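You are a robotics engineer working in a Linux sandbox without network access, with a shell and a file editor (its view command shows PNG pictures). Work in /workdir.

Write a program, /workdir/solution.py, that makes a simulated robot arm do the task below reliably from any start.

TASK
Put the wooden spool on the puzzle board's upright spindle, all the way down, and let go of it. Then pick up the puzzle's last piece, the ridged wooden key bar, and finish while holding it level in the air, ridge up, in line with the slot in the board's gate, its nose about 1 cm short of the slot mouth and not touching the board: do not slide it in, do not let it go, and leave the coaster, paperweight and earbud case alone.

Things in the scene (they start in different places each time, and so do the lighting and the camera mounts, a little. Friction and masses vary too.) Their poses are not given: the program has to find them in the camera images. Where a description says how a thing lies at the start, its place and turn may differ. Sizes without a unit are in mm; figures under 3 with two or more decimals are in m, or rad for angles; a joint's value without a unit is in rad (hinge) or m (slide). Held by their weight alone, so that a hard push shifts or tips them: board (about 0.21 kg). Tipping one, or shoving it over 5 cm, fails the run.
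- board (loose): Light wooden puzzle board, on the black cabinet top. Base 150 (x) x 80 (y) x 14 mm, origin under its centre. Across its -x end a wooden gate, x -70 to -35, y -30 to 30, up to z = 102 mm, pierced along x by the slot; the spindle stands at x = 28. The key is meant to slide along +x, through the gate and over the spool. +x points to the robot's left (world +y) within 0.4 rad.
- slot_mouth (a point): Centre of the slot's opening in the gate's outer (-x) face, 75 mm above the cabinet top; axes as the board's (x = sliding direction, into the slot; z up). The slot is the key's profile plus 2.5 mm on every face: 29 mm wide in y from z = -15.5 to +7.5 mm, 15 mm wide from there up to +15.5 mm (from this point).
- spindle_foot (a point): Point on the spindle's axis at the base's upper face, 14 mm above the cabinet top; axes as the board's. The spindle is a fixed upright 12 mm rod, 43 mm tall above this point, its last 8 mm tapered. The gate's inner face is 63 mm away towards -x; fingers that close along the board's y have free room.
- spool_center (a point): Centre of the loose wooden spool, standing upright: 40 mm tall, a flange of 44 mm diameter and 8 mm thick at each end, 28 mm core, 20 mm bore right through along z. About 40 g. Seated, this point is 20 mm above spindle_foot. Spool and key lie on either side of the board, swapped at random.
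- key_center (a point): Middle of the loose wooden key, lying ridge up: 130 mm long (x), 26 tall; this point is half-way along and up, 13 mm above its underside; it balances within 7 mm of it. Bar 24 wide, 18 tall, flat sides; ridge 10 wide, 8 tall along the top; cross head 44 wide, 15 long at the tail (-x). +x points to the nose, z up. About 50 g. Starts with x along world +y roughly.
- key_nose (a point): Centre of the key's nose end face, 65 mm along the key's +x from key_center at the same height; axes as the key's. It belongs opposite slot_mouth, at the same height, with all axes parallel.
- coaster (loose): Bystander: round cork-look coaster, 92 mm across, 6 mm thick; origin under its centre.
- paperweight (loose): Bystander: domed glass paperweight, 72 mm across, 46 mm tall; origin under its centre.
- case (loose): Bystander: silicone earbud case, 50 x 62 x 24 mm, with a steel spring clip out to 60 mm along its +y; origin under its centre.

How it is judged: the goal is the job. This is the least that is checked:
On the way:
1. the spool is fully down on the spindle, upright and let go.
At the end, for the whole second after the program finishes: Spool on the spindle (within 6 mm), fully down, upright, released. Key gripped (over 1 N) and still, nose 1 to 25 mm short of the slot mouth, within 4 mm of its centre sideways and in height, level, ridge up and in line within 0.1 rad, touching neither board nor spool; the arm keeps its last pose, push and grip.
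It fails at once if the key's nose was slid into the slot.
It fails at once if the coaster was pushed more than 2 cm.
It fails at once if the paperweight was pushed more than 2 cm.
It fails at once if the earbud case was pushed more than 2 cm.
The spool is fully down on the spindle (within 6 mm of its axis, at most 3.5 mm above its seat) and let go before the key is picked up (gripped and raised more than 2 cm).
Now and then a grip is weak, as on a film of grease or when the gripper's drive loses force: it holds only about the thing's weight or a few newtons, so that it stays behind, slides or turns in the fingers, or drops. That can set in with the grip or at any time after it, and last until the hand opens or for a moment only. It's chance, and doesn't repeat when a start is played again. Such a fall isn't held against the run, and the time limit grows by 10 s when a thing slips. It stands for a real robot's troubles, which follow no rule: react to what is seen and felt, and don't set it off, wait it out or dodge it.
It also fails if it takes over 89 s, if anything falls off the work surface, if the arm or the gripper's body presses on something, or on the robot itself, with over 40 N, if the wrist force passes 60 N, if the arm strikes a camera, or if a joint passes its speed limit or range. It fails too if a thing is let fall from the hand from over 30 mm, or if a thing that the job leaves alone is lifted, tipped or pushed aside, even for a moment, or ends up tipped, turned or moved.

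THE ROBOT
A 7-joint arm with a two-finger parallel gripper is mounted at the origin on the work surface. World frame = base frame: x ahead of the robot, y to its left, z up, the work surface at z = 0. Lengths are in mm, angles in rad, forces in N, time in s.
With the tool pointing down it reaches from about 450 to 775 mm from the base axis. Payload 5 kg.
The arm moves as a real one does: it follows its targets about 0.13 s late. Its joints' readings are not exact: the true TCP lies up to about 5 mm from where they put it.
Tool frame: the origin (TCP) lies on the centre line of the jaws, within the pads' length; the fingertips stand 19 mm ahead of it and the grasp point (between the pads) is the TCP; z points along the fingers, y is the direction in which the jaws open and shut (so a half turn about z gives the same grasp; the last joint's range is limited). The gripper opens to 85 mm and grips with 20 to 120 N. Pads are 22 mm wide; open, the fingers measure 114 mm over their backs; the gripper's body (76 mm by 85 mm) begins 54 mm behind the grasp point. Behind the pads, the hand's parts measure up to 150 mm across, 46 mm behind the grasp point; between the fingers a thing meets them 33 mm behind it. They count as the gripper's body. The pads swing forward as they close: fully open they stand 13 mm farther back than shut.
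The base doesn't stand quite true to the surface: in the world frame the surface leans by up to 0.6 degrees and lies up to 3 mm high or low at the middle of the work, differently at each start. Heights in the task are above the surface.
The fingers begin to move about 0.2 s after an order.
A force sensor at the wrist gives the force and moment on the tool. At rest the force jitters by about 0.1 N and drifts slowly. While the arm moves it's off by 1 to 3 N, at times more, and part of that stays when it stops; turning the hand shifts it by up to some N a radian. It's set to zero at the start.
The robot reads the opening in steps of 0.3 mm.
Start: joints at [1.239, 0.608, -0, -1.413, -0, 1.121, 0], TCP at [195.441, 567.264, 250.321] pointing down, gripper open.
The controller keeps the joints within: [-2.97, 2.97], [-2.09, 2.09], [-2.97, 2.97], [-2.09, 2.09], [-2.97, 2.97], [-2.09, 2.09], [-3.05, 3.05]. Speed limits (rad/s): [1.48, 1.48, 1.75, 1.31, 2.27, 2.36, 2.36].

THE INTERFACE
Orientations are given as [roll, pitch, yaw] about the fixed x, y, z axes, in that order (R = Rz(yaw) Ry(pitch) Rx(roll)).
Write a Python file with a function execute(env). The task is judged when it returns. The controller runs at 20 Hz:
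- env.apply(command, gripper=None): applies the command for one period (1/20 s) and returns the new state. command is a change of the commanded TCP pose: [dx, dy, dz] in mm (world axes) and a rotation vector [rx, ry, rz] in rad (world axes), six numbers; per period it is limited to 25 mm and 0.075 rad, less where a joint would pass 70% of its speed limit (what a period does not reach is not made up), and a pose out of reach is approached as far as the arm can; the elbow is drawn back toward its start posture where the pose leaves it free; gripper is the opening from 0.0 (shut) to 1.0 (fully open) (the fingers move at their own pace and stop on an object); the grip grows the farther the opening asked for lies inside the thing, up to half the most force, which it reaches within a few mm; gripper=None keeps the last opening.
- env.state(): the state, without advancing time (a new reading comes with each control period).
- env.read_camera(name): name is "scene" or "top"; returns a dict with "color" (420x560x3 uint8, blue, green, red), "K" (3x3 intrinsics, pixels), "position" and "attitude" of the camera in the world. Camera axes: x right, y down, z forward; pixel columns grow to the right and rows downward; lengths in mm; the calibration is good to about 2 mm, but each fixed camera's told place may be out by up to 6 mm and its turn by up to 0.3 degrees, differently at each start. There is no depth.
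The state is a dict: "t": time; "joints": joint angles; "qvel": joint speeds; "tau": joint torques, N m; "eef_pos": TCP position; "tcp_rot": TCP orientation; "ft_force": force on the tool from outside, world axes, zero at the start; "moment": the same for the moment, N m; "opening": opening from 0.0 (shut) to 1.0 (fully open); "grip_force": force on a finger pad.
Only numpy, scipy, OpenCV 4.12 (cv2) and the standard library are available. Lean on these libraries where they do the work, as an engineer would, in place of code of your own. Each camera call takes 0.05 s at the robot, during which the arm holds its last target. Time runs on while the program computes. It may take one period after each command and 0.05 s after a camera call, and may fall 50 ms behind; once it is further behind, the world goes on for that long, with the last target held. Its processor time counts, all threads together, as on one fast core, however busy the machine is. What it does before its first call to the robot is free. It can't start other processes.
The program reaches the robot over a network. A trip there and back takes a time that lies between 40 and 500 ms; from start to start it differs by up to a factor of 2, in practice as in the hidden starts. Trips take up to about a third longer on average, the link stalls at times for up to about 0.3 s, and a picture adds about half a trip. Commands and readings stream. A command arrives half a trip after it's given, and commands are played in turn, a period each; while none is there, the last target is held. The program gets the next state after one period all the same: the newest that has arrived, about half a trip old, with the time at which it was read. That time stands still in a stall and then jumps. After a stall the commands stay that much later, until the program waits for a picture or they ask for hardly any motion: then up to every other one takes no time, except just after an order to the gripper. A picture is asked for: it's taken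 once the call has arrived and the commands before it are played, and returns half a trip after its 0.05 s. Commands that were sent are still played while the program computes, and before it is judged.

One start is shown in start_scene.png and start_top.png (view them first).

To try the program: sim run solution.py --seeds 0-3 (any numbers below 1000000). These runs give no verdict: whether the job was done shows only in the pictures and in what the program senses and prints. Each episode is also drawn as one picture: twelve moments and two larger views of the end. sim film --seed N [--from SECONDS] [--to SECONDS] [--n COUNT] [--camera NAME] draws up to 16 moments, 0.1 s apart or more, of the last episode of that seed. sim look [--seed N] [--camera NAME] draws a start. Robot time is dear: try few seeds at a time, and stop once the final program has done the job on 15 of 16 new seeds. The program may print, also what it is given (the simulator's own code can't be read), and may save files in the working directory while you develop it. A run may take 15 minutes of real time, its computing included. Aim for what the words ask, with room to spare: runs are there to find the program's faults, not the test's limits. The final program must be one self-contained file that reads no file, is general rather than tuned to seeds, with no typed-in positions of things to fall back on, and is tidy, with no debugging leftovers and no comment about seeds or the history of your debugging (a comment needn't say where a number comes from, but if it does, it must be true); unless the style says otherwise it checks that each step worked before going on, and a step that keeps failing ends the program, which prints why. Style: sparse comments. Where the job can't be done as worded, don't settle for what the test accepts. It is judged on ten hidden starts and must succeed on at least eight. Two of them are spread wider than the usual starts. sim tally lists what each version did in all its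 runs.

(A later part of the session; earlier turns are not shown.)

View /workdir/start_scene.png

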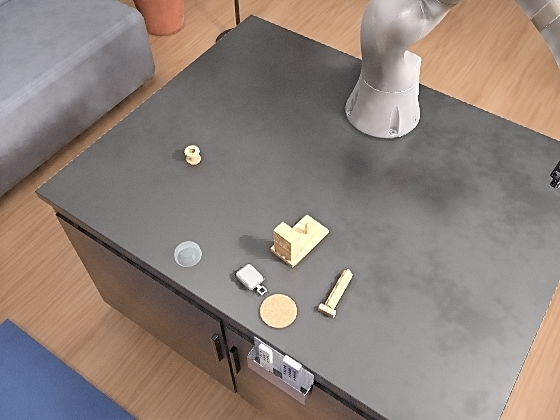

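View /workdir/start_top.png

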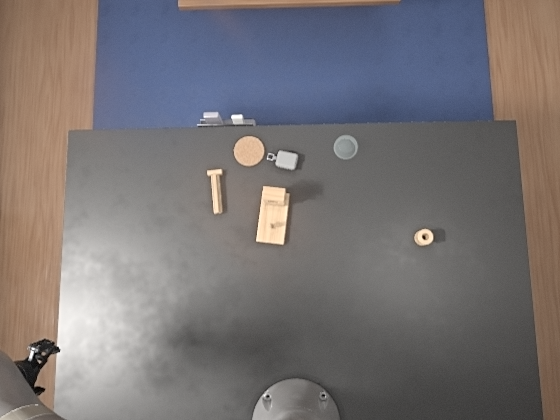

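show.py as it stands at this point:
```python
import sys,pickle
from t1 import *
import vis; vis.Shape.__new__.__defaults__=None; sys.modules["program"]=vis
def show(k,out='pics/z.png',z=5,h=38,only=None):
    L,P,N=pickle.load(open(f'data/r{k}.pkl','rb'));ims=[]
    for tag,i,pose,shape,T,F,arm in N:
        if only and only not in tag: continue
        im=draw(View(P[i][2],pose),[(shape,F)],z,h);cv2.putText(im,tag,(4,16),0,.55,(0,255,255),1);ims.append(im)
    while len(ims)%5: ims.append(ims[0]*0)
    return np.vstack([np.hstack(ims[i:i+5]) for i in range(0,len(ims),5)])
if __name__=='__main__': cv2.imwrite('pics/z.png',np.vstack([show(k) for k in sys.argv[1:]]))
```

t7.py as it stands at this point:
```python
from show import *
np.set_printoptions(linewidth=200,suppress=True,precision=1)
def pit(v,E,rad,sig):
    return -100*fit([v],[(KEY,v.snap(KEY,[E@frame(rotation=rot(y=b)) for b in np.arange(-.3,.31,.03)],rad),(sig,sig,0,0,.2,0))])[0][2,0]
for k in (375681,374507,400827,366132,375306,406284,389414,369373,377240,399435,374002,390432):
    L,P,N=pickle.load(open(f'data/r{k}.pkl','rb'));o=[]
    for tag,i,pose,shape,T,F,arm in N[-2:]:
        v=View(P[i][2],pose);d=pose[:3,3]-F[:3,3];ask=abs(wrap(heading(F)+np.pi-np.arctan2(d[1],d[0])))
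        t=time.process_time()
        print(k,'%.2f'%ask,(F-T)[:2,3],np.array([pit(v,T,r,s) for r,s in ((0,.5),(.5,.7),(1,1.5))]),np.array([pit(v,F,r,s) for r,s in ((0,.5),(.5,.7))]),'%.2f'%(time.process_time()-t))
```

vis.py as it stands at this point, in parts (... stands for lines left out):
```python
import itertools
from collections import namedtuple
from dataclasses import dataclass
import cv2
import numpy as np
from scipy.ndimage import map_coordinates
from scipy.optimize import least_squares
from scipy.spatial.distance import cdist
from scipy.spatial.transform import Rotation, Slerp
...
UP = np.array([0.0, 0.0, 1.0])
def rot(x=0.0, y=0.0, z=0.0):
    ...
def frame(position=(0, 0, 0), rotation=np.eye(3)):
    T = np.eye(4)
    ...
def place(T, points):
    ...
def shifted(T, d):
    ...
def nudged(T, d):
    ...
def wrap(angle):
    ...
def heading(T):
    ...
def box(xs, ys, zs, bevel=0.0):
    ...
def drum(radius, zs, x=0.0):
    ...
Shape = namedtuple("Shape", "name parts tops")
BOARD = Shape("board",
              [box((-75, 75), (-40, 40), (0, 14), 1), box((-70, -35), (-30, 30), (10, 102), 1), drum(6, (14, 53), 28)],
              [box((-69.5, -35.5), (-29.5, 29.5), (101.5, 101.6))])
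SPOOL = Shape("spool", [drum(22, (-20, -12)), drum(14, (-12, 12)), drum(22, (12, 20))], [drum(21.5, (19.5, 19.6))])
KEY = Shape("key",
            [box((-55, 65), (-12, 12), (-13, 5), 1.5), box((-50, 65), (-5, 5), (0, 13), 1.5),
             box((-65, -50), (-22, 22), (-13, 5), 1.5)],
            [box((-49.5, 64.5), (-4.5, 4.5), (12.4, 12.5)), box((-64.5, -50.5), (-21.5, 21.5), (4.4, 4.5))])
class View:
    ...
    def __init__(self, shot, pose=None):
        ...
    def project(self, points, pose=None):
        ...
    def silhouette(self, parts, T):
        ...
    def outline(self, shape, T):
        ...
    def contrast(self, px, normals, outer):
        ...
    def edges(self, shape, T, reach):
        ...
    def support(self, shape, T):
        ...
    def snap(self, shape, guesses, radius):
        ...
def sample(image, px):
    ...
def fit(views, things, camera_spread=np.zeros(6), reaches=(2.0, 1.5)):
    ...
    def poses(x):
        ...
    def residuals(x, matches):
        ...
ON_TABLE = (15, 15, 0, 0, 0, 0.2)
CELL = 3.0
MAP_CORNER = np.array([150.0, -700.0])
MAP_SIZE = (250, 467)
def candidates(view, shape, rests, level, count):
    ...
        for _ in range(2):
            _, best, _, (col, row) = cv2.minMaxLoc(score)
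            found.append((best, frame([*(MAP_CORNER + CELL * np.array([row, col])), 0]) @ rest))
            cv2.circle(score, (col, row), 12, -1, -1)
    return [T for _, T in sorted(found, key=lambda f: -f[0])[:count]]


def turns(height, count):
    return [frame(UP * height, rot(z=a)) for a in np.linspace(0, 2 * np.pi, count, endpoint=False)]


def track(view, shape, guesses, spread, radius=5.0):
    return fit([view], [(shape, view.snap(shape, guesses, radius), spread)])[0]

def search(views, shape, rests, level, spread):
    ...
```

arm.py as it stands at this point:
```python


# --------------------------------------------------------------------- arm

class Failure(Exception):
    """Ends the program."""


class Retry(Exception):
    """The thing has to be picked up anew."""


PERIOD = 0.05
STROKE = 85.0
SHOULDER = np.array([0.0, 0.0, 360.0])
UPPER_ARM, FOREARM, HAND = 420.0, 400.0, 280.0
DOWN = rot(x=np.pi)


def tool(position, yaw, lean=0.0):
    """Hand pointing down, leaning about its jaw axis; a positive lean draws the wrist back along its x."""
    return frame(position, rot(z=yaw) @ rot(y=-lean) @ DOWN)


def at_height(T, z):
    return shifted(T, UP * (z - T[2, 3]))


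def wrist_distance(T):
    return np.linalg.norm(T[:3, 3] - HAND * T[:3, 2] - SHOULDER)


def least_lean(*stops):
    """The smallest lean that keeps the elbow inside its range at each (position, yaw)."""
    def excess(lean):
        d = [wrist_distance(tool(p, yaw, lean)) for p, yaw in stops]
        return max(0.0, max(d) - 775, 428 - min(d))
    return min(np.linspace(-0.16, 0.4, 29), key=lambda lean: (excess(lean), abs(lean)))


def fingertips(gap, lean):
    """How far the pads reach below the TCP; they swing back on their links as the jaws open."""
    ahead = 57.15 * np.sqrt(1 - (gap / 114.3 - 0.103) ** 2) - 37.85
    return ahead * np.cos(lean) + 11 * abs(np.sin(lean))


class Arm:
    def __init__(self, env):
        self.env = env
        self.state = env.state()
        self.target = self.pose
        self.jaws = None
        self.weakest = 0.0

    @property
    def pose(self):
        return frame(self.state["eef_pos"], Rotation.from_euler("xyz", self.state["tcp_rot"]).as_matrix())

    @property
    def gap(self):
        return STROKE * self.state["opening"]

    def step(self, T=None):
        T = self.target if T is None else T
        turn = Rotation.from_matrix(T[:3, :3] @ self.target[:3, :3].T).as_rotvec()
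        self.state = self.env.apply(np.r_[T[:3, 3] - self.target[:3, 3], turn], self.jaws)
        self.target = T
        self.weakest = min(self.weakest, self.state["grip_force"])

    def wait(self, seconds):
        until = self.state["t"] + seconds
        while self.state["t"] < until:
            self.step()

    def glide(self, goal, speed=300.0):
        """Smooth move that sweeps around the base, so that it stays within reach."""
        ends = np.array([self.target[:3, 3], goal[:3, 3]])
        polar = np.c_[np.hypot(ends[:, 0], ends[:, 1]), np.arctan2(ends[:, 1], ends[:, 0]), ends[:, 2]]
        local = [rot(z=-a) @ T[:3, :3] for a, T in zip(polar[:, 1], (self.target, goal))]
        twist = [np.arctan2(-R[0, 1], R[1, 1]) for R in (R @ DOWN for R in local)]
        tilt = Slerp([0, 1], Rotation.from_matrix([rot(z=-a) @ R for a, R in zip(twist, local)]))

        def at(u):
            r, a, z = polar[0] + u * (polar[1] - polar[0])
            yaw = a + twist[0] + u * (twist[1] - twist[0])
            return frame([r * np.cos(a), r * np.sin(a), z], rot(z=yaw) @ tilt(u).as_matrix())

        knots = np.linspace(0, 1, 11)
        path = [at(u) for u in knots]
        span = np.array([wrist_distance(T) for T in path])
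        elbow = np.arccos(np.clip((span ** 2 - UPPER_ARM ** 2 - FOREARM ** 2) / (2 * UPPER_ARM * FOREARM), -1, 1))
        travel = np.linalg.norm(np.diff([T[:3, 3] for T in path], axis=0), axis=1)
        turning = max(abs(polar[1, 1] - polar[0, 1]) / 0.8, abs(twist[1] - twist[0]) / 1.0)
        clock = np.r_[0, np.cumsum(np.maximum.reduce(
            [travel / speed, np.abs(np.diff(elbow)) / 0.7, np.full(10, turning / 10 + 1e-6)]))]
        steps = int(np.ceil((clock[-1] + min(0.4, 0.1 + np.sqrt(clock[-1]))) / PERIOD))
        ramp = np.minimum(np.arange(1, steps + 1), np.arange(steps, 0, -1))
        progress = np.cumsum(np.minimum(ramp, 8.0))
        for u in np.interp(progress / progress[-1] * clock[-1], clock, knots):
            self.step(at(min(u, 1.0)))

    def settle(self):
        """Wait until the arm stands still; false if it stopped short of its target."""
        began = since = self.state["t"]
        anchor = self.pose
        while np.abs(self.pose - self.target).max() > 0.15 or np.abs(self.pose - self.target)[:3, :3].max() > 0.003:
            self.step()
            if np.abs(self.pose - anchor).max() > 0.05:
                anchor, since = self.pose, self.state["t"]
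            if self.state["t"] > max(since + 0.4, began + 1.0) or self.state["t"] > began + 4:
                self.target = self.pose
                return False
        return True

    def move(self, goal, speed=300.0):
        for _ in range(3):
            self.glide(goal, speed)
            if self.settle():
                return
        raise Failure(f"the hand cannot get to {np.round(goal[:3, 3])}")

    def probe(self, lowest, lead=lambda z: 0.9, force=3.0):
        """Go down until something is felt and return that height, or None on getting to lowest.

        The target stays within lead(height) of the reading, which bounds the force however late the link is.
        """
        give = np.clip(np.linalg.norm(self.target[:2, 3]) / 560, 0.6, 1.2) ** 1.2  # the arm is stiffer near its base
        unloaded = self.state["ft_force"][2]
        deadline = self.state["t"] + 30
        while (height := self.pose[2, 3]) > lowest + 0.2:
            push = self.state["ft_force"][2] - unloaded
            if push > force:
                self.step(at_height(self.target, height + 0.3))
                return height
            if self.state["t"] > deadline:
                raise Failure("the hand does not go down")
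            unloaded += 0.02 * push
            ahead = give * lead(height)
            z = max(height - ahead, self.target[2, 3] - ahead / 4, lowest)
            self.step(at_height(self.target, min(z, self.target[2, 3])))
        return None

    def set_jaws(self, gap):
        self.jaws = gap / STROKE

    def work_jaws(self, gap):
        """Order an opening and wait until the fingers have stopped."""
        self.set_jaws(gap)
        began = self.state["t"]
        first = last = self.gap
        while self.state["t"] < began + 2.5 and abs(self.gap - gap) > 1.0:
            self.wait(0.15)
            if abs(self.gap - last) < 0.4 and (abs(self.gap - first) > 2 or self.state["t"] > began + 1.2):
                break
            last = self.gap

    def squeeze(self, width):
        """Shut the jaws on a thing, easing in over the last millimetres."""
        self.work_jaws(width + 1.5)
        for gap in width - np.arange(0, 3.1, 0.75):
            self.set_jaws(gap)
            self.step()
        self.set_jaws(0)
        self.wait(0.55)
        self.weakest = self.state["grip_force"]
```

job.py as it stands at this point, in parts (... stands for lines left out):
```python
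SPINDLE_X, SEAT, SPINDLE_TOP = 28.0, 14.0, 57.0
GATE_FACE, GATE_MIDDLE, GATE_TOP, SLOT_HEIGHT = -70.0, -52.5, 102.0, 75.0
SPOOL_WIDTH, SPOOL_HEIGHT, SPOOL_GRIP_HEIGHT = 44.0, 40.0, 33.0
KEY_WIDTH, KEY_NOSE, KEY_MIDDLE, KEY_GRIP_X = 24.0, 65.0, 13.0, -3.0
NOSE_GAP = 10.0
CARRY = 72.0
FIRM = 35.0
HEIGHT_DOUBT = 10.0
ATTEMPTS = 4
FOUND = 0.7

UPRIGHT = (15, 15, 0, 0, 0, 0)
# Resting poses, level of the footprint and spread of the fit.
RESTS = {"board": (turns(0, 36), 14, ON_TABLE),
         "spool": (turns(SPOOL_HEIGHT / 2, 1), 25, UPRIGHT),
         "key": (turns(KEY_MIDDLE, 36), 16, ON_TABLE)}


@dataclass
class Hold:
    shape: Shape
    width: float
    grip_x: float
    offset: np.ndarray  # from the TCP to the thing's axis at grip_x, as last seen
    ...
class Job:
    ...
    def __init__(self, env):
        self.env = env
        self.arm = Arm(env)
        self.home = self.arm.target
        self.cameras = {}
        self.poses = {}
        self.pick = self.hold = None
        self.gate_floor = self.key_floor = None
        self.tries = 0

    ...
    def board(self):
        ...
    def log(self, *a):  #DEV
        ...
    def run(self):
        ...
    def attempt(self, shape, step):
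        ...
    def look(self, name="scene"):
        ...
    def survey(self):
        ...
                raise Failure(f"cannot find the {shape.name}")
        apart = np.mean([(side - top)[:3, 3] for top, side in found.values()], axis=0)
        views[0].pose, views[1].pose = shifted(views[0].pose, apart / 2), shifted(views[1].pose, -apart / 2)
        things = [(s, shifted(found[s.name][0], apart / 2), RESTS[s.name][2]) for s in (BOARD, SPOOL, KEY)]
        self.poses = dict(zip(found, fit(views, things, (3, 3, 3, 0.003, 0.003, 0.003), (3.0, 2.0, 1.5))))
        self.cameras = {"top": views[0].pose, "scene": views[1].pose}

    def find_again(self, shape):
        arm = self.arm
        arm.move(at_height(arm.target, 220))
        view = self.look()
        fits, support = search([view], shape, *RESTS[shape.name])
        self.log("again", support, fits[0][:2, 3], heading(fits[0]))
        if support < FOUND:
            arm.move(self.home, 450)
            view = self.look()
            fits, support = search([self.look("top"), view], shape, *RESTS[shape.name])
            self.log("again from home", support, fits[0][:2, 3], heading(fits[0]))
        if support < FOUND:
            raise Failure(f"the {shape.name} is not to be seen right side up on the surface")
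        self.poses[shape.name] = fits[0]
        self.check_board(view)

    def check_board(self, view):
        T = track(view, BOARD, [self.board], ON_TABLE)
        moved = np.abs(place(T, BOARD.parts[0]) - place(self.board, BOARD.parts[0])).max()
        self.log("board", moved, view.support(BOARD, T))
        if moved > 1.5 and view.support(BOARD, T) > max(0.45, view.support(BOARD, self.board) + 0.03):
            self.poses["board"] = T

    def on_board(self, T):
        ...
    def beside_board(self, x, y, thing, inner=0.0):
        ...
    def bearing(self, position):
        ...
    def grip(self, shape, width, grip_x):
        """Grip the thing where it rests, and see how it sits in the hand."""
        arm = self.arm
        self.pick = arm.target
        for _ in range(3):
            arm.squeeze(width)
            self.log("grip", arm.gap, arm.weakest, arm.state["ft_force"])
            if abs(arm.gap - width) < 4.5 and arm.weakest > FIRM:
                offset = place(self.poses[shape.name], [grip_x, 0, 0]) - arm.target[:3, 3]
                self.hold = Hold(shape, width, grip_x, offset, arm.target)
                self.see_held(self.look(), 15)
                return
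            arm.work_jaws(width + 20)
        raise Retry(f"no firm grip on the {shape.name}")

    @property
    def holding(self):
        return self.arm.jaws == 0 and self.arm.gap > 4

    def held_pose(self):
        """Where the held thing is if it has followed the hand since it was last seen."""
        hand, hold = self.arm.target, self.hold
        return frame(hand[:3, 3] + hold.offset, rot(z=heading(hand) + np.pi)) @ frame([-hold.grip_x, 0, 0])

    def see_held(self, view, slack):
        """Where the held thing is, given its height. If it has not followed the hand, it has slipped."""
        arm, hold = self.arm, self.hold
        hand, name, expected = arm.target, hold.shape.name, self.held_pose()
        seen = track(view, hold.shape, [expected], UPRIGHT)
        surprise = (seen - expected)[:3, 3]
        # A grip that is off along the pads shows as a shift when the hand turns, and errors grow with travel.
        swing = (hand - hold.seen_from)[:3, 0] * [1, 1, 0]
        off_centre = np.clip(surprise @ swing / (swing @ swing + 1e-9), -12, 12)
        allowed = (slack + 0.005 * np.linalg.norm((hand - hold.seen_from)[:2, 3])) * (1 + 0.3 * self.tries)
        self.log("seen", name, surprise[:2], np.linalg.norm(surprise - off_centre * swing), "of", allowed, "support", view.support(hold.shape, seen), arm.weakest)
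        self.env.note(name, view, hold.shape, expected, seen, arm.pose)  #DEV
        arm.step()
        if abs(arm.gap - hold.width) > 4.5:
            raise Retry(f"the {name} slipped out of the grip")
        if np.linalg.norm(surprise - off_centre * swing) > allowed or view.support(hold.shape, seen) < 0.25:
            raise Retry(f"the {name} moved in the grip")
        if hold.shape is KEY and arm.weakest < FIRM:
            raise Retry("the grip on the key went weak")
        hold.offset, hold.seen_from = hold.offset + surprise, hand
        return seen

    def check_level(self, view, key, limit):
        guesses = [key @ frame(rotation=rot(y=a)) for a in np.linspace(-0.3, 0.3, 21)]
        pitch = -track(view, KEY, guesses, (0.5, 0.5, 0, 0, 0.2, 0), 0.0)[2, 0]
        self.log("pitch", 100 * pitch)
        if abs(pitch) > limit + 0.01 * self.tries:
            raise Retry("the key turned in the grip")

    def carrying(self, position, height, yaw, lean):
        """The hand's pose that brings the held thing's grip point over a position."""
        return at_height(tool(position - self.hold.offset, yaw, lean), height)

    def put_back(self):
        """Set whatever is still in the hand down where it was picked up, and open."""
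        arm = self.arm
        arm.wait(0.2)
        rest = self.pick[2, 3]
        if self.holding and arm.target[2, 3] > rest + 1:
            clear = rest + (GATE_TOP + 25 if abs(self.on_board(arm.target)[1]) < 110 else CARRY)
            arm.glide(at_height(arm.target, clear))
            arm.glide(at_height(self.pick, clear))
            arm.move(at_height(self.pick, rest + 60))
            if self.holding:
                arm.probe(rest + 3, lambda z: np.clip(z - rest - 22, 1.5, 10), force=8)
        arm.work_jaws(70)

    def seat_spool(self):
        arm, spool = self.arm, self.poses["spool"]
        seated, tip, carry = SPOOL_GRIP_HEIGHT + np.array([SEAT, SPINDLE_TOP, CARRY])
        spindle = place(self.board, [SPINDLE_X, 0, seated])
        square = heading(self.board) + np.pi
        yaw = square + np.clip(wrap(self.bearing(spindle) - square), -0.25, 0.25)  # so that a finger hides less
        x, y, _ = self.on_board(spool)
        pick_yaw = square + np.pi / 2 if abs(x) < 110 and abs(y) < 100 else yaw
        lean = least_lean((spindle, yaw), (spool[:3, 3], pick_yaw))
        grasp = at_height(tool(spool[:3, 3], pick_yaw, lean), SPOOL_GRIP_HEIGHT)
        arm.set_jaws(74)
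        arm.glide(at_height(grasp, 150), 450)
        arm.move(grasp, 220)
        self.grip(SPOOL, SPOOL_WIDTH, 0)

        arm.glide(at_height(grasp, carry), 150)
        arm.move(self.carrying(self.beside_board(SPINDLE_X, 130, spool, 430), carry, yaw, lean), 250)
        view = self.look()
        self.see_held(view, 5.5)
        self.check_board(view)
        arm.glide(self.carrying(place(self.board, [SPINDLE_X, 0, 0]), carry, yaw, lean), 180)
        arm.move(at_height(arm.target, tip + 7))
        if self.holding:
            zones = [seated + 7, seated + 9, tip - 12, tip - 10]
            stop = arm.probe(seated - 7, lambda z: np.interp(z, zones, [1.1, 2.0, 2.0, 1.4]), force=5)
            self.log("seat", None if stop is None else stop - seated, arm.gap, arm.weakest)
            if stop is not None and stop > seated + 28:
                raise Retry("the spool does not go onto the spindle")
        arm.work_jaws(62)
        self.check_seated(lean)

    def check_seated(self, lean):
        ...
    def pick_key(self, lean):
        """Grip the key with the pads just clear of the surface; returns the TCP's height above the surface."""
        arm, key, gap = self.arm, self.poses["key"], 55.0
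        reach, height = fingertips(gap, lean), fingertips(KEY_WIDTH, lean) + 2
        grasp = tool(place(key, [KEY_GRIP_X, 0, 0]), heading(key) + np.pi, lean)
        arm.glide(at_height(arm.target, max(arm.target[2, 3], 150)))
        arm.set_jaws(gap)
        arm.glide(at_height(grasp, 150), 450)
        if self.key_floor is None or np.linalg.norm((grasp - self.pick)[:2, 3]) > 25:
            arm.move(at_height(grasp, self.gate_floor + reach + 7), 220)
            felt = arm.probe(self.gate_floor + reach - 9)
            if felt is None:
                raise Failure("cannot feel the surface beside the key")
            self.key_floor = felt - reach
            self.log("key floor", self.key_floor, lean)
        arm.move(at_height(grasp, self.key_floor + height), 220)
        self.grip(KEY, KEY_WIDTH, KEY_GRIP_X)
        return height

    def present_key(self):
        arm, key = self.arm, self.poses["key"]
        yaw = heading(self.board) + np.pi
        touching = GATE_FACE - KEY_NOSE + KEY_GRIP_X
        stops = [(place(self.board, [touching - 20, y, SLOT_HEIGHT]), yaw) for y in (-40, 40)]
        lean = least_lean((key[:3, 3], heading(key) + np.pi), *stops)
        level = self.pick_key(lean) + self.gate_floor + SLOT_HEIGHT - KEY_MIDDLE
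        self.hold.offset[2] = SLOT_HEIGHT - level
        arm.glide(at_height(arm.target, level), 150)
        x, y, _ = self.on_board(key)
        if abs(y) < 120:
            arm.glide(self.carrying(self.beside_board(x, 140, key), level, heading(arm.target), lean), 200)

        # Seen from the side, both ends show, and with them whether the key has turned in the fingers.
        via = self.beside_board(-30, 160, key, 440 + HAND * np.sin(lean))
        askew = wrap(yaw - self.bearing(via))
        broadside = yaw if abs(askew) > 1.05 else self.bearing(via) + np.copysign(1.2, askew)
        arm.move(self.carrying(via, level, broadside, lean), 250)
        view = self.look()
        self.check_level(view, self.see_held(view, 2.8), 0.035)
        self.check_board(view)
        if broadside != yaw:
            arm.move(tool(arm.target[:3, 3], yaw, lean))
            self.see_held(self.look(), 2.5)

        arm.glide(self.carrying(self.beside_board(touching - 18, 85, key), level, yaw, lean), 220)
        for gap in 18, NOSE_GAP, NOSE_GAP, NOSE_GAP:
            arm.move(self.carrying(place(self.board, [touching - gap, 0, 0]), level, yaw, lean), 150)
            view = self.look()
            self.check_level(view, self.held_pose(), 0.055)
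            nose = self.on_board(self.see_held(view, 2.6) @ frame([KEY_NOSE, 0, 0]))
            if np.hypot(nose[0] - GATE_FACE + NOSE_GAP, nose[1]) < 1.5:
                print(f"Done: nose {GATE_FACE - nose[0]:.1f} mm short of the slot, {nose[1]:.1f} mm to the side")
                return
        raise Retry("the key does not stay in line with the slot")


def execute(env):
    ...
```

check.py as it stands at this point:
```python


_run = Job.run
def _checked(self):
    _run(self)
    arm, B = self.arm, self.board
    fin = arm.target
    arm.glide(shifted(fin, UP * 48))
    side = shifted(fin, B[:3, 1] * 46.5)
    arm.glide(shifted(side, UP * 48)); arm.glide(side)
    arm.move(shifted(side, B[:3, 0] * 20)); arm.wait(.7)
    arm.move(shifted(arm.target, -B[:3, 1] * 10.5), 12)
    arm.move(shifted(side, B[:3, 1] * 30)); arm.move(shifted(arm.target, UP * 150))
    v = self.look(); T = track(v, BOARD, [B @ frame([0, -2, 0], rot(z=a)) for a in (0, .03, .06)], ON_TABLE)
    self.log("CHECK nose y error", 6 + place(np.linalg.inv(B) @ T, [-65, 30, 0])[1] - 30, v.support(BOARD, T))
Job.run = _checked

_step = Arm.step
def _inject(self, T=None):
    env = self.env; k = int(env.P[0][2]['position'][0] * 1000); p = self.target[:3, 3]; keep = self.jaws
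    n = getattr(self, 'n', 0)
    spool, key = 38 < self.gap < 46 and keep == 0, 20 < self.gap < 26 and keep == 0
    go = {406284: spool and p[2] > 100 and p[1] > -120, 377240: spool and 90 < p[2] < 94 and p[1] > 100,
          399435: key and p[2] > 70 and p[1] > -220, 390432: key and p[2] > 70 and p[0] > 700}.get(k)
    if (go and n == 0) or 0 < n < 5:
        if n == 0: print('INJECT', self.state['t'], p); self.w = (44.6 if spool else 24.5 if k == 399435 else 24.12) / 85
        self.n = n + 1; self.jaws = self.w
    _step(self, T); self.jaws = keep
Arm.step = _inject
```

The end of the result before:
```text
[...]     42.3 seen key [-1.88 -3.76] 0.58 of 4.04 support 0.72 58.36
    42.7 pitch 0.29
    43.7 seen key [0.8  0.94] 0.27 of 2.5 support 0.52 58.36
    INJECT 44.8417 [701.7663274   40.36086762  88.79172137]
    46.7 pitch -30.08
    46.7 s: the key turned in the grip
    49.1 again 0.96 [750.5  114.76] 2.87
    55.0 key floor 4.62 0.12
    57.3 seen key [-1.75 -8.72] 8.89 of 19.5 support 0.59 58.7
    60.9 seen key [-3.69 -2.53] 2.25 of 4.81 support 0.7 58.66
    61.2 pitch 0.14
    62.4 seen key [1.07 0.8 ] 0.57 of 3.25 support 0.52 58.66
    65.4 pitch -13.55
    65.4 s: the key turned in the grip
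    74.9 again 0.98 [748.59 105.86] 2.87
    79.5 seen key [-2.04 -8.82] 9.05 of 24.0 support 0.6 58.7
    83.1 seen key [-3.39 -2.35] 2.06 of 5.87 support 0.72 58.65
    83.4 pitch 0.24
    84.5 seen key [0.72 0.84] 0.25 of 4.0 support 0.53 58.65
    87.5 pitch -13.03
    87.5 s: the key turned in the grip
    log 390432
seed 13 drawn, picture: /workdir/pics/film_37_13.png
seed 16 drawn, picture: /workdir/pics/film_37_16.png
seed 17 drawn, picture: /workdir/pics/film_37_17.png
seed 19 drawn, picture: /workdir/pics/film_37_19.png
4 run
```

```bash
cd /workdir; python3 - <<'E'
from show import *
ims=[]
for k in (406284,377240,390432):
    L,P,N=pickle.load(open(f'data/r{k}.pkl','rb'));print([(p[0],round(p[1],1)) for p in P])
    for p in P[-2:] if k!=390432 else (P[7],P[-1]):
        ims.append(cv2.resize(p[2]['color'][110:330,150:440],None,fx=2.2,fy=2.2,interpolation=cv2.INTER_CUBIC))
cv2.imwrite('pics/z.png',np.vstack([np.hstack(ims[::2]),np.hstack(ims[1::2])]))
v=View(P[-1][2],N[-1][2]);c=(320,280)
cv2.imwrite('pics/z2.png',cv2.resize(v.color[225:325,290:410],None,fx=8,fy=8,interpolation=cv2.INTER_CUBIC))
E
```

View /workdir/pics/z.png

```text
[('top', 0), ('scene', 0), ('scene', 8.0), ('scene', 11.2), ('scene', 13.9), ('scene', 16.6), ('top', 16.6)]
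[('top', 0), ('scene', 0), ('scene', 9.9), ('scene', 13.1), ('scene', 21.8), ('scene', 24.0), ('top', 24.0)]
[('top', 0), ('scene', 0), ('scene', 6.3), ('scene', 9.6), ('scene', 39.2), ('scene', 42.3), ('scene', 43.7), ('scene', 46.7), ('scene', 49.1), ('scene', 57.3), ('scene', 60.9), ('scene', 62.4), ('scene', 65.4), ('scene', 74.9), ('scene', 79.5), ('scene', 83.1), ('scene', 84.5), ('scene', 87.5)]
```

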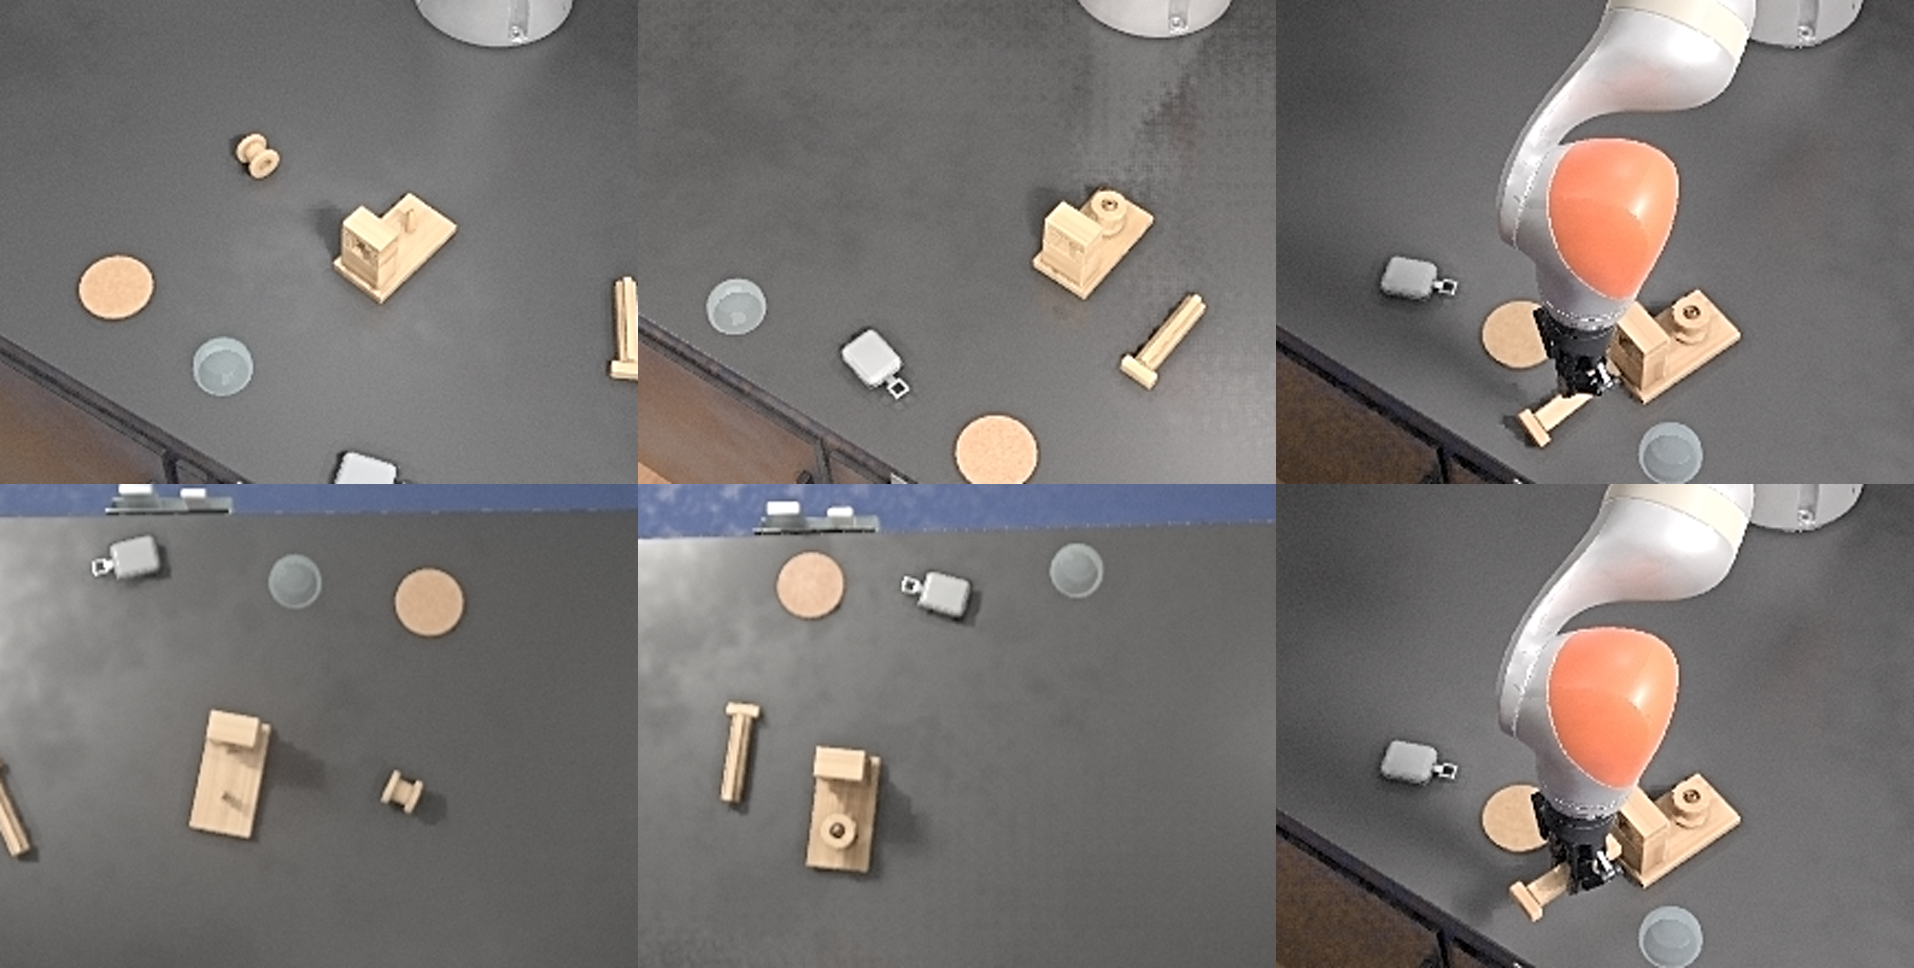

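```bash
cd /workdir; cat > t8.py <<'E'
from show import *
np.set_printoptions(linewidth=200,suppress=True,precision=2)
UPR=(15,15,0,0,0,0)
L,P,N=pickle.load(open(f'data/r390432.pkl','rb'))
tag,i,pose,shape,T,F,arm=N[-1]
j=np.argmin(abs(L[:,0]-87.5));print(L[j,:4],arm[:3,3])
E=shifted(F,L[j,1:4]-arm[:3,3]);v=View(P[-1][2],pose)
G=track(v,KEY,[E],UPR);print((G-E)[:3,3],v.support(KEY,G),v.support(KEY,E))
H=track(v,KEY,[E@frame(rotation=rot(y=a)) for a in np.linspace(-.3,.3,21)],(.5,.5,0,0,.2,0),0.);print(-H[2,0],v.support(KEY,H))
cv2.imwrite('pics/z.png',np.vstack([np.hstack([draw(v,[(KEY,X)],9,32) for X in (E,G,H)]),np.hstack([draw(View(P[n[1]][2],pose),[(KEY,n[5])],9,32) for n in N[-3:]])]))
E
python3 t8.py
```

View /workdir/pics/z.png

```text
[ 87.49 774.67 131.81  88.73] [598.48  23.84  88.76]
[2.9  2.04 0.  ] 0.6071428571428571 0.5714285714285714
-0.13049066188924088 0.5492957746478874
```

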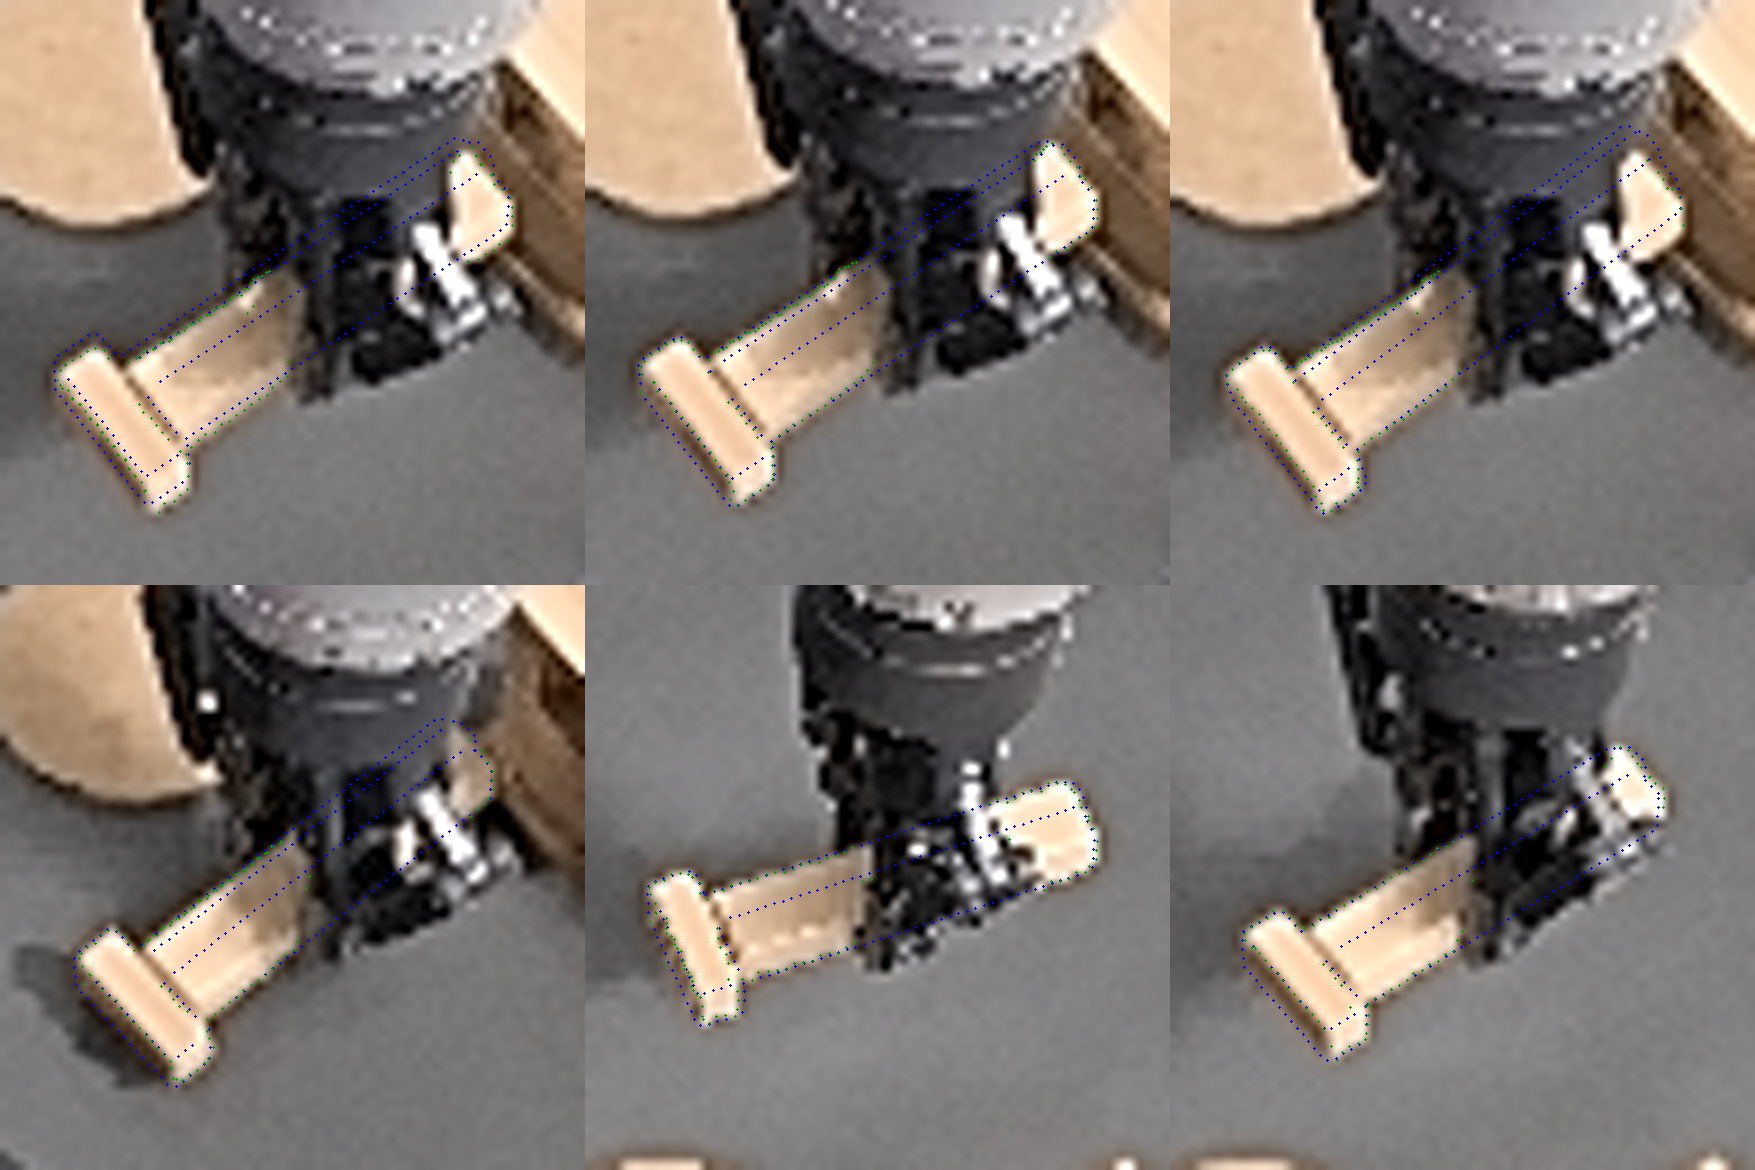

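```bash
cd /workdir; cat > t7.py <<'E'
from show import *
import glob
np.set_printoptions(linewidth=200,suppress=True,precision=0)
UPR=(15,15,0,0,0,0)
def sc(v,T):
    return np.exp(-(v.edges(KEY,T,1.5)[3]/.5)**2).sum()/len(v.outline(KEY,T)[0])
for k in (375681,374507,400827,366132,375306,406284,389414,369373,377240,399435,374002,390432,383552,388839):
    L,P,N=pickle.load(open(f'data/r{k}.pkl','rb'));o=[]
    C=[(n[1],n[2],n[4],n[5]) for n in N if n[0]=='key' and n[5][2,3]>50][-2:]
    if k==390432: C=[(len(P)-1,N[-1][2],*[shifted(N[-1][5],np.array([774.67-598.48,131.81-23.84,0]))]*2)]
    for i,pose,T,F in C:
        v=View(P[i][2],pose);d=pose[:3,3]-F[:3,3];ask=abs(wrap(heading(F)+np.pi-np.arctan2(d[1],d[0])));o=[]
        for a in (0,-.08,.08,-.15,.15):
            E=T@frame(rotation=rot(y=a));G=track(v,KEY,[E],UPR)
            H=track(v,KEY,[E@frame(rotation=rot(y=b)) for b in np.linspace(-.3,.3,13)],(1.5,1.5,0,0,.2,0),1.0)
            o.append('%4.0f %5.2f %4.1f |'%(100*(-H[2,0]-a),sc(v,H)/sc(v,G),np.linalg.norm((G-T)[:2,3])))
        print(k,'%.2f'%ask,*o)
E
OMP_NUM_THREADS=1 python3 t7.py
```

```text
375681 0.42    0  1.00  1.3 |    9  1.01  2.9 |  -11  1.07  3.0 |   15  1.17  4.5 |  -15  1.20  6.2 |
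375681 0.42   -7  1.02  0.1 |    1  1.02  2.2 |  -15  1.12  3.4 |    8  1.06  4.0 |  -22  1.42  6.3 |
374507 0.71    3  1.00  1.8 |   10  1.20  1.2 |   -6  1.09  3.2 |   18  1.44  1.7 |  -12  1.38  5.1 |
374507 0.70    1  0.98  0.1 |    9  1.08  1.6 |   -7  1.12  1.6 |   16  1.30  2.4 |  -14  1.41  3.4 |
400827 0.50    2  1.06  1.2 |   10  1.15  1.4 |   -7  0.99  3.8 |   17  1.29  3.2 |  -13  1.16  6.4 |
400827 0.49    0  1.01  0.3 |    8  1.05  2.3 |   -5  1.00  2.5 |   15  1.19  4.2 |  -15  1.11  5.1 |
366132 1.23   -1  1.00  0.6 |    7  1.51  1.0 |   -9  1.63  2.1 |   14  1.55  2.7 |  -16  1.71  3.9 |
366132 1.22   -0  1.01  0.2 |    8  1.59  1.6 |   -8  1.72  1.1 |   15  1.56  3.0 |  -15  2.01  3.3 |
375306 0.94    0  0.99  1.5 |    7  1.14  1.1 |   -7  0.98  3.6 |   15  1.15  2.1 |  -15  1.10  6.3 |
375306 0.93    1  1.06  0.6 |   10  1.26  2.9 |   -6  1.11  1.0 |   16  1.15  3.9 |  -14  1.29  3.1 |
389414 0.36   -2  1.01  1.1 |    5  1.06  2.6 |  -10  1.15  2.2 |   13  1.16  4.0 |  -17  1.25  4.5 |
389414 0.36   -4  1.00  0.3 |    4  1.04  2.3 |  -12  1.10  2.2 |   11  1.17  3.8 |  -19  1.20  4.7 |
369373 1.05    4  1.10  1.0 |   11  1.29  1.8 |   -5  1.03  0.7 |   19  1.44  3.0 |  -11  1.23  2.0 |
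369373 1.04    2  1.11  0.3 |   10  1.17  1.5 |   -6  1.10  1.0 |   17  1.36  3.3 |  -13  1.22  2.4 |
399435 0.82   -0  1.00  1.7 |    8  1.31  0.6 |   -8  1.32  4.0 |   15  1.55  2.1 |  -15  1.57  6.6 |
399435 0.81    1  0.99  0.0 |    9  1.25  1.9 |   -7  1.13  2.3 |   16  1.51  4.3 |  -14  1.30  4.7 |
374002 0.95    4  1.04  2.9 |   11  1.25  1.7 |   -4  1.01  5.0 |   19  1.53  3.3 |  -11  1.10  7.6 |
374002 0.94    5  1.03  0.1 |   13  1.18  2.7 |   -3  1.05  1.9 |   20  1.48  4.5 |  -10  1.34  4.9 |
390432 0.95    0  0.99  3.6 |    8  1.27  1.6 |   -8  1.37  5.4 |   15  1.63  0.1 |  -15  1.62  7.5 |
383552 0.55    1  1.01  1.8 |    9  1.02  2.8 |  -11  1.11  2.1 |   16  1.05  3.8 |  -14  1.20  3.2 |
383552 0.55   -6  1.07  0.1 |    2  0.96  1.5 |  -17  1.42  2.8 |    9  1.04  2.7 |  -21  1.38  3.9 |
388839 0.75   -1  1.02  0.8 |    7  1.27  1.7 |   -9  1.21  3.5 |   14  1.38  3.7 |  -16  1.35  6.7 |
388839 0.75   -1  1.02  0.0 |    7  1.16  2.0 |   -9  1.21  2.8 |   14  1.33  3.7 |  -16  1.24  6.2 |
```

```bash
cd /workdir; python3 - <<'E'
def sub(s,a,b):
    assert s.count(a)==1,(s.count(a),a)
    return s.replace(a,b)
s=open('vis.py').read()
s=sub(s,'''    def snap(''','''    def agreement(self, shape, T):
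        """A finer measure than support, for comparing poses that are close to each other."""
        return np.exp(-(self.edges(shape, T, 1.5)[3] / 0.5) ** 2).sum() / len(self.outline(shape, T)[0])

    def snap(''')
s=sub(s,'''def turns(height, count):
    return [frame(UP * height, rot(z=a)) for''','''def turns(height, count, tipped=0.0):
    return [frame(UP * height, rot(z=a) @ rot(y=tipped)) for''')
open('vis.py','w').write(s)

s=open('arm.py').read()
s=sub(s,"force=3.0):","force=3.0, wanted=lambda: True):")
s=sub(s,"return that height, or None on getting to lowest.","return that height; None at lowest, or once no longer wanted.")
s=sub(s,"> lowest + 0.2:","> lowest + 0.2 and wanted():")
s=sub(s,'''    def probe(''','''    def spin(self, angle):
        """Turn the last joint alone."""
        start = self.target
        for u in np.linspace(0, np.pi, int(abs(angle) / 0.04) + 2)[1:]:
            self.step(start @ frame(rotation=rot(z=angle * (1 - np.cos(u)) / 2)))
        self.settle()

    def probe(''')
s=sub(s,'''def wrist_distance(T):
    return np.linalg.norm(T[:3, 3] - HAND * T[:3, 2] - SHOULDER)''','''def wrist(T):
    return T[:3, 3] - HAND * T[:3, 2]


def wrist_distance(T):
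    return np.linalg.norm(wrist(T) - SHOULDER)''')
open('arm.py','w').write(s)

s=open('job.py').read()
s=sub(s,'''36), 16, ON_TABLE)}
''','''36), 16, ON_TABLE)}
SPOOL_ON_ITS_SIDE = (turns(SPOOL_WIDTH / 2, 23, np.pi / 2), 22, (0, 15, 15, 0.3, 0, 0))
''')
s=sub(s,"FOUND = 0.7\n","FOUND = 0.7\nLAST_TIME_TO_REGRIP = 60.0\n")
s=sub(s,"        self.tries = 0\n","        self.side_slope = 0.0\n        self.tries = 0\n")
a=s.index("    def find_again(");b=s.index("    def check_board(")
s=s[:a]+'''    def find_again(self, shape):
        arm = self.arm
        ways = [RESTS[shape.name]] + ([SPOOL_ON_ITS_SIDE] if shape is SPOOL else [])
        for pose, names in (at_height(arm.target, 220), ["scene"]), (self.home, ["top", "scene"]):
            arm.move(pose, 400)
            views = [self.look(name) for name in names]
            fits, support = max((search(views, shape, *way) for way in ways), key=lambda found: found[1])
            self.log("again", support, fits[0][:2, 3], fits[0][:3, 2])
            if support > FOUND:
                self.poses[shape.name] = fits[0]
                self.check_board(views[-1])
                return
        raise Failure(f"cannot find the {shape.name} lying free on the surface")

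'''+s[b:]
s=sub(s,'''                offset = place(self.poses[shape.name], [grip_x, 0, 0]) - arm.target[:3, 3]
                self.hold = Hold(shape, width, grip_x, offset, arm.target)
''','''                offset = place(self.poses[shape.name], [grip_x, 0, 0]) - self.hand_position()
                self.hold = Hold(shape, width, grip_x, offset, arm.target)
''')
s=sub(s,'''    @property
    def holding(self):
        return self.arm.jaws == 0 and self.arm.gap > 4
''','''    def holding(self):
        return self.arm.jaws == 0 and self.arm.gap > self.hold.width / 4

    def hand_position(self):
        """The TCP, with the surface's sideways slope taken out of its height."""
        return self.arm.target[:3, 3] - UP * self.side_slope * self.on_board(self.arm.target)[1]
''')
s=sub(s,'''        hand, hold = self.arm.target, self.hold
        return frame(hand[:3, 3] + hold.offset, rot(z=heading(hand) + np.pi)) @ frame([-hold.grip_x, 0, 0])
''','''        gripped = frame(self.hand_position() + self.hold.offset, rot(z=heading(self.arm.target) + np.pi))
        return gripped @ frame([-self.hold.grip_x, 0, 0])
''')
s=sub(s,"if hold.shape is KEY and arm.weakest < FIRM:","if hold.shape is KEY and arm.weakest < FIRM and arm.state[\"t\"] < LAST_TIME_TO_REGRIP:")
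a=s.index("    def check_level(");b=s.index("    def carrying(")
s=s[:a]+'''    def see_key(self, view, slack, most_pitch):
        """As see_held; the key has also slipped if a pitched key fits the picture clearly better than a level one."""
        level = self.see_held(view, slack)
        guesses = [level @ frame(rotation=rot(y=a)) for a in np.linspace(-0.3, 0.3, 13)]
        pitched = track(view, KEY, guesses, (3, 3, 0, 0, 0.2, 0), 1.5)
        self.log("pitch", -100 * pitched[2, 0], view.agreement(KEY, pitched) / view.agreement(KEY, level))
        better = view.agreement(KEY, pitched) > (1.12 + 0.06 * self.tries) * view.agreement(KEY, level)
        if better and abs(pitched[2, 0]) > most_pitch:
            raise Retry("the key turned in the grip")
        return level

'''+s[b:]
s=sub(s,"self.check_level(view, self.see_held(view, 2.8), 0.035)","self.see_key(view, 2.8, 0.035)")
s=sub(s,'''            view = self.look()
            self.check_level(view, self.held_pose(), 0.055)
            nose = self.on_board(self.see_held(view, 2.6) @ frame([KEY_NOSE, 0, 0]))
''','''            nose = self.on_board(self.see_key(self.look(), 2.8, 0.06) @ frame([KEY_NOSE, 0, 0]))
''')
s=sub(s,"if self.holding and arm.target","if self.holding() and arm.target")
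s=sub(s,'''            if self.holding:
                arm.probe(rest + 3, lambda z: np.clip(z - rest - 22, 1.5, 10), force=8)''','''            arm.probe(rest + 3, lambda z: np.clip(z - rest - 22, 1.5, 10), 8, self.holding)''')
a=s.index("        if self.holding:\n            zones");b=s.index("        arm.work_jaws(62)")
s=s[:a]+'''        zones = [seated + 7, seated + 9, tip - 12, tip - 10]
        stop = arm.probe(seated - 7, lambda z: np.interp(z, zones, [1.1, 2.0, 2.0, 1.4]), 5, self.holding)
        self.log("seat", None if stop is None else stop - seated, arm.gap, arm.weakest)
        if stop is not None and stop > seated + 28:
            raise Retry("the spool does not go onto the spindle")
'''+s[b:]
s=sub(s,"self.see_held(view, 5.5)","self.see_held(view, 6.5)")
s=sub(s,'''    def seat_spool(self):
        arm, spool = self.arm, self.poses["spool"]
''','''    def stand_spool_up(self):
        """Grip the fallen spool with the hand at 45 degrees to its axis: a half turn of the hand brings it upright."""
        arm, spool, gap = self.arm, self.poses["spool"], 66.0
        radial = np.arctan2(spool[1, 3], spool[0, 3])
        yaw = radial + wrap(2 * (np.arctan2(spool[1, 2], spool[0, 2]) - radial)) / 2

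        def room(lean):
            T = tool(spool[:3, 3], yaw, lean)
            out_of_reach = max(0.0, wrist_distance(T) - 775, 450 - wrist_distance(T))
            return np.linalg.norm((wrist(T) - self.board[:3, 3])[:2]) - 10 * out_of_reach

        lean = max(-0.75, 0.75, key=room)
        grasp, reach = tool(spool[:3, 3], yaw, lean), fingertips(gap, lean)
        arm.set_jaws(gap)
        arm.glide(at_height(grasp, 150))
        arm.move(at_height(grasp, reach + HEIGHT_DOUBT), 150)
        felt = arm.probe(reach - HEIGHT_DOUBT)
        if felt is None:
            raise Failure("cannot feel the surface beside the spool")
        grasp = at_height(grasp, felt - reach + fingertips(SPOOL_WIDTH, lean) + 3)
        arm.move(grasp)
        arm.squeeze(SPOOL_WIDTH)
        arm.move(shifted(grasp, UP * 16))
        last_joint = arm.state["joints"][6]
        half_turn = -np.copysign(min(np.pi, 2.9 + abs(last_joint)), last_joint)
        arm.spin(half_turn)
        arm.probe(grasp[2, 3] - 6, lambda z: 1.2)
        self.log("stood", arm.gap, arm.pose[2, 3] - grasp[2, 3], arm.state["joints"])
        arm.work_jaws(gap + 10)
        arm.glide(at_height(arm.target, 150), 200)
        arm.spin(-half_turn)
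        self.find_again(SPOOL)
        if self.poses["spool"][2, 2] < 0.9:
            raise Retry("the spool is still on its side")

    def seat_spool(self):
        if self.poses["spool"][2, 2] < 0.9:
            self.stand_spool_up()
        arm, spool = self.arm, self.poses["spool"]
''')
s=sub(s,'''            self.log("key floor"''','''            if abs(aside := self.on_board(key)[1]) > 120:
                self.side_slope = (self.key_floor - self.gate_floor) / aside
            self.log("key floor"''')
open('job.py','w').write(s)
s=open('check.py').read()
s=s.replace("else 24.12)","else 23.95)")
open('check.py','w').write(s)
E
cat vis.py arm.py job.py check.py tail.py > dev.py; sim run dev.py --seeds 13,16,19 | grep -v -E "found|grip [24]|board"
```

```text
seed 13: stopped at 99.01 s: out of time (99.01 s, 3.16 s of it while the program computed)
  peaks (forces smoothed over 0.04 s; joint_speed as a share of its limit): {'wrist_N': 23.35, 'joint_speed': 0.7}
  printed:
    7.0 seen spool [-1.03 -4.48] 4.6 of 15.0 support 0.59 59.47
    INJECT 8.9917 [ 544.77821296 -114.04066085  105.        ]
    10.2 seen spool [0. 0.] 0.0 of 7.87 support 0.0 0.0
    10.4 s: the spool slipped out of the grip
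    12.7 again 0.58 [501.04 430.93] [0.98 0.21 0.  ]
    16.1 again 1.0 [ 490.94 -122.84] [-0.31 -0.95  0.  ]
    36.6 stood 41.39 3.83 [-0.83  1.01  0.28 -1.69  0.65  0.83  0.71]
    43.8 again 1.0 [ 489.61 -127.61] [0. 0. 1.]
    50.2 seen spool [-0.4  -3.86] 3.88 of 19.5 support 0.65 57.84
    52.8 seen spool [1.51 1.3 ] 1.99 of 9.27 support 0.81 57.84
    66.0 seat 1.24 41.39 57.84
    74.6 floor at spool, gate 3.02 2.86
    79.4 key floor 4.67 0.0
    81.6 seen key [ 2.5  -4.54] 5.18 of 15.0 support 0.6 58.7
    84.6 seen key [0. 0.] 0.0 of 3.67 support 0.0 0.0
    84.9 s: the key slipped out of the grip
    87.1 again 1.0 [492.71 369.55] [0. 0. 1.]
    92.8 key floor 4.35 0.0
    95.2 seen key [ 0.92 -4.62] 4.71 of 19.5 support 0.6 58.78
    98.2 seen key [0.08 2.63] 0.93 of 4.43 support 0.78 58.72
    98.4 pitch 0.87 1.04
    log 406284
seed 16: ran (49.68 s, 2.15 s of it while the program computed)
  peaks (forces smoothed over 0.04 s; joint_speed as a share of its limit): {'wrist_N': 24.15, 'joint_speed': 0.48}
  printed:
    9.9 seen spool [-0.27 -1.13] 1.16 of 15.0 support 0.82 59.16
    13.1 seen spool [ 1.64 -0.35] 1.68 of 7.83 support 0.94 59.16
    INJECT 15.7417 [439.95770095 162.32867902  93.85943585]
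    16.5 seat None 8.87 0.0
    24.4 floor at spool, gate 4.15 4.5
    29.6 key floor 4.11 0.0
    31.6 seen key [-0.03 -3.47] 3.47 of 15.0 support 0.58 58.83
    34.4 seen key [-0.51 -1.71] 0.47 of 2.99 support 0.8 58.67
    34.6 pitch 0.36 1.0
    36.2 seen key [0.56 1.76] 0.44 of 2.5 support 0.58 58.67
    39.2 seen key [-1.37 -0.12] 1.38 of 3.82 support 0.63 58.67
    39.6 pitch -1.02 1.0
    40.4 seen key [0.16 0.17] 0.24 of 2.83 support 0.64 58.67
    40.8 pitch 0.13 0.99
    Done: nose 10.1 mm short of the slot, -0.2 mm to the side
    48.1 CHECK nose y error -0.09 1.0
    log 377240
seed 19: ran (74.56 s, 1.95 s of it while the program computed)
  peaks (forces smoothed over 0.04 s; joint_speed as a share of its limit): {'wrist_N': 20.59, 'joint_speed': 0.53}
  printed:
    6.3 seen spool [-1.11 -4.7 ] 4.83 of 15.0 support 0.67 57.92
    9.5 seen spool [0.59 1.27] 1.4 of 7.71 support 0.5 57.92
    21.2 seat 2.22 41.09 57.92
    28.9 floor at spool, gate 3.96 4.6
    37.0 key floor 0.26 0.12
    39.1 seen key [ 1.4  -4.62] 4.83 of 15.0 support 0.46 58.38
    42.2 seen key [-0.87 -2.99] 0.13 of 4.04 support 0.7 58.37
    42.6 pitch 0.44 0.99
    43.6 seen key [0.84 1.  ] 0.28 of 2.5 support 0.52 58.37
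    INJECT 44.7083 [700.96719459  39.86414804  88.75501554]
    46.6 seen key [  0.19 -12.2 ] 12.2 of 3.82 support 0.05 0.0
    46.9 s: the key slipped out of the grip
    49.3 again 0.73 [728.66  62.1 ] [0. 0. 1.]
    53.9 key floor 9.07 0.12
    56.1 seen key [-3.74 -7.84] 8.68 of 19.5 support 0.57 55.95
    59.4 seen key [2.36 1.86] 1.47 of 4.53 support 0.72 55.92
    59.8 pitch 3.16 1.18
    60.8 seen key [ 0.26 -0.43] 0.43 of 3.25 support 0.47 55.92
    63.9 seen key [0.81 0.44] 0.92 of 4.94 support 0.58 55.92
    64.2 pitch 0.27 1.0
    65.0 seen key [-0.48  0.02] 0.48 of 3.7 support 0.56 55.92
    65.2 pitch -0.56 1.02
    Done: nose 9.5 mm short of the slot, 0.1 mm to the side
    72.9 CHECK nose y error -1.8 0.91
    log 390432
seed 13 drawn, picture: /workdir/pics/film_40_13.png
seed 16 drawn, picture: /workdir/pics/film_40_16.png
seed 19 drawn, picture: /workdir/pics/film_40_19.png
3 run
```

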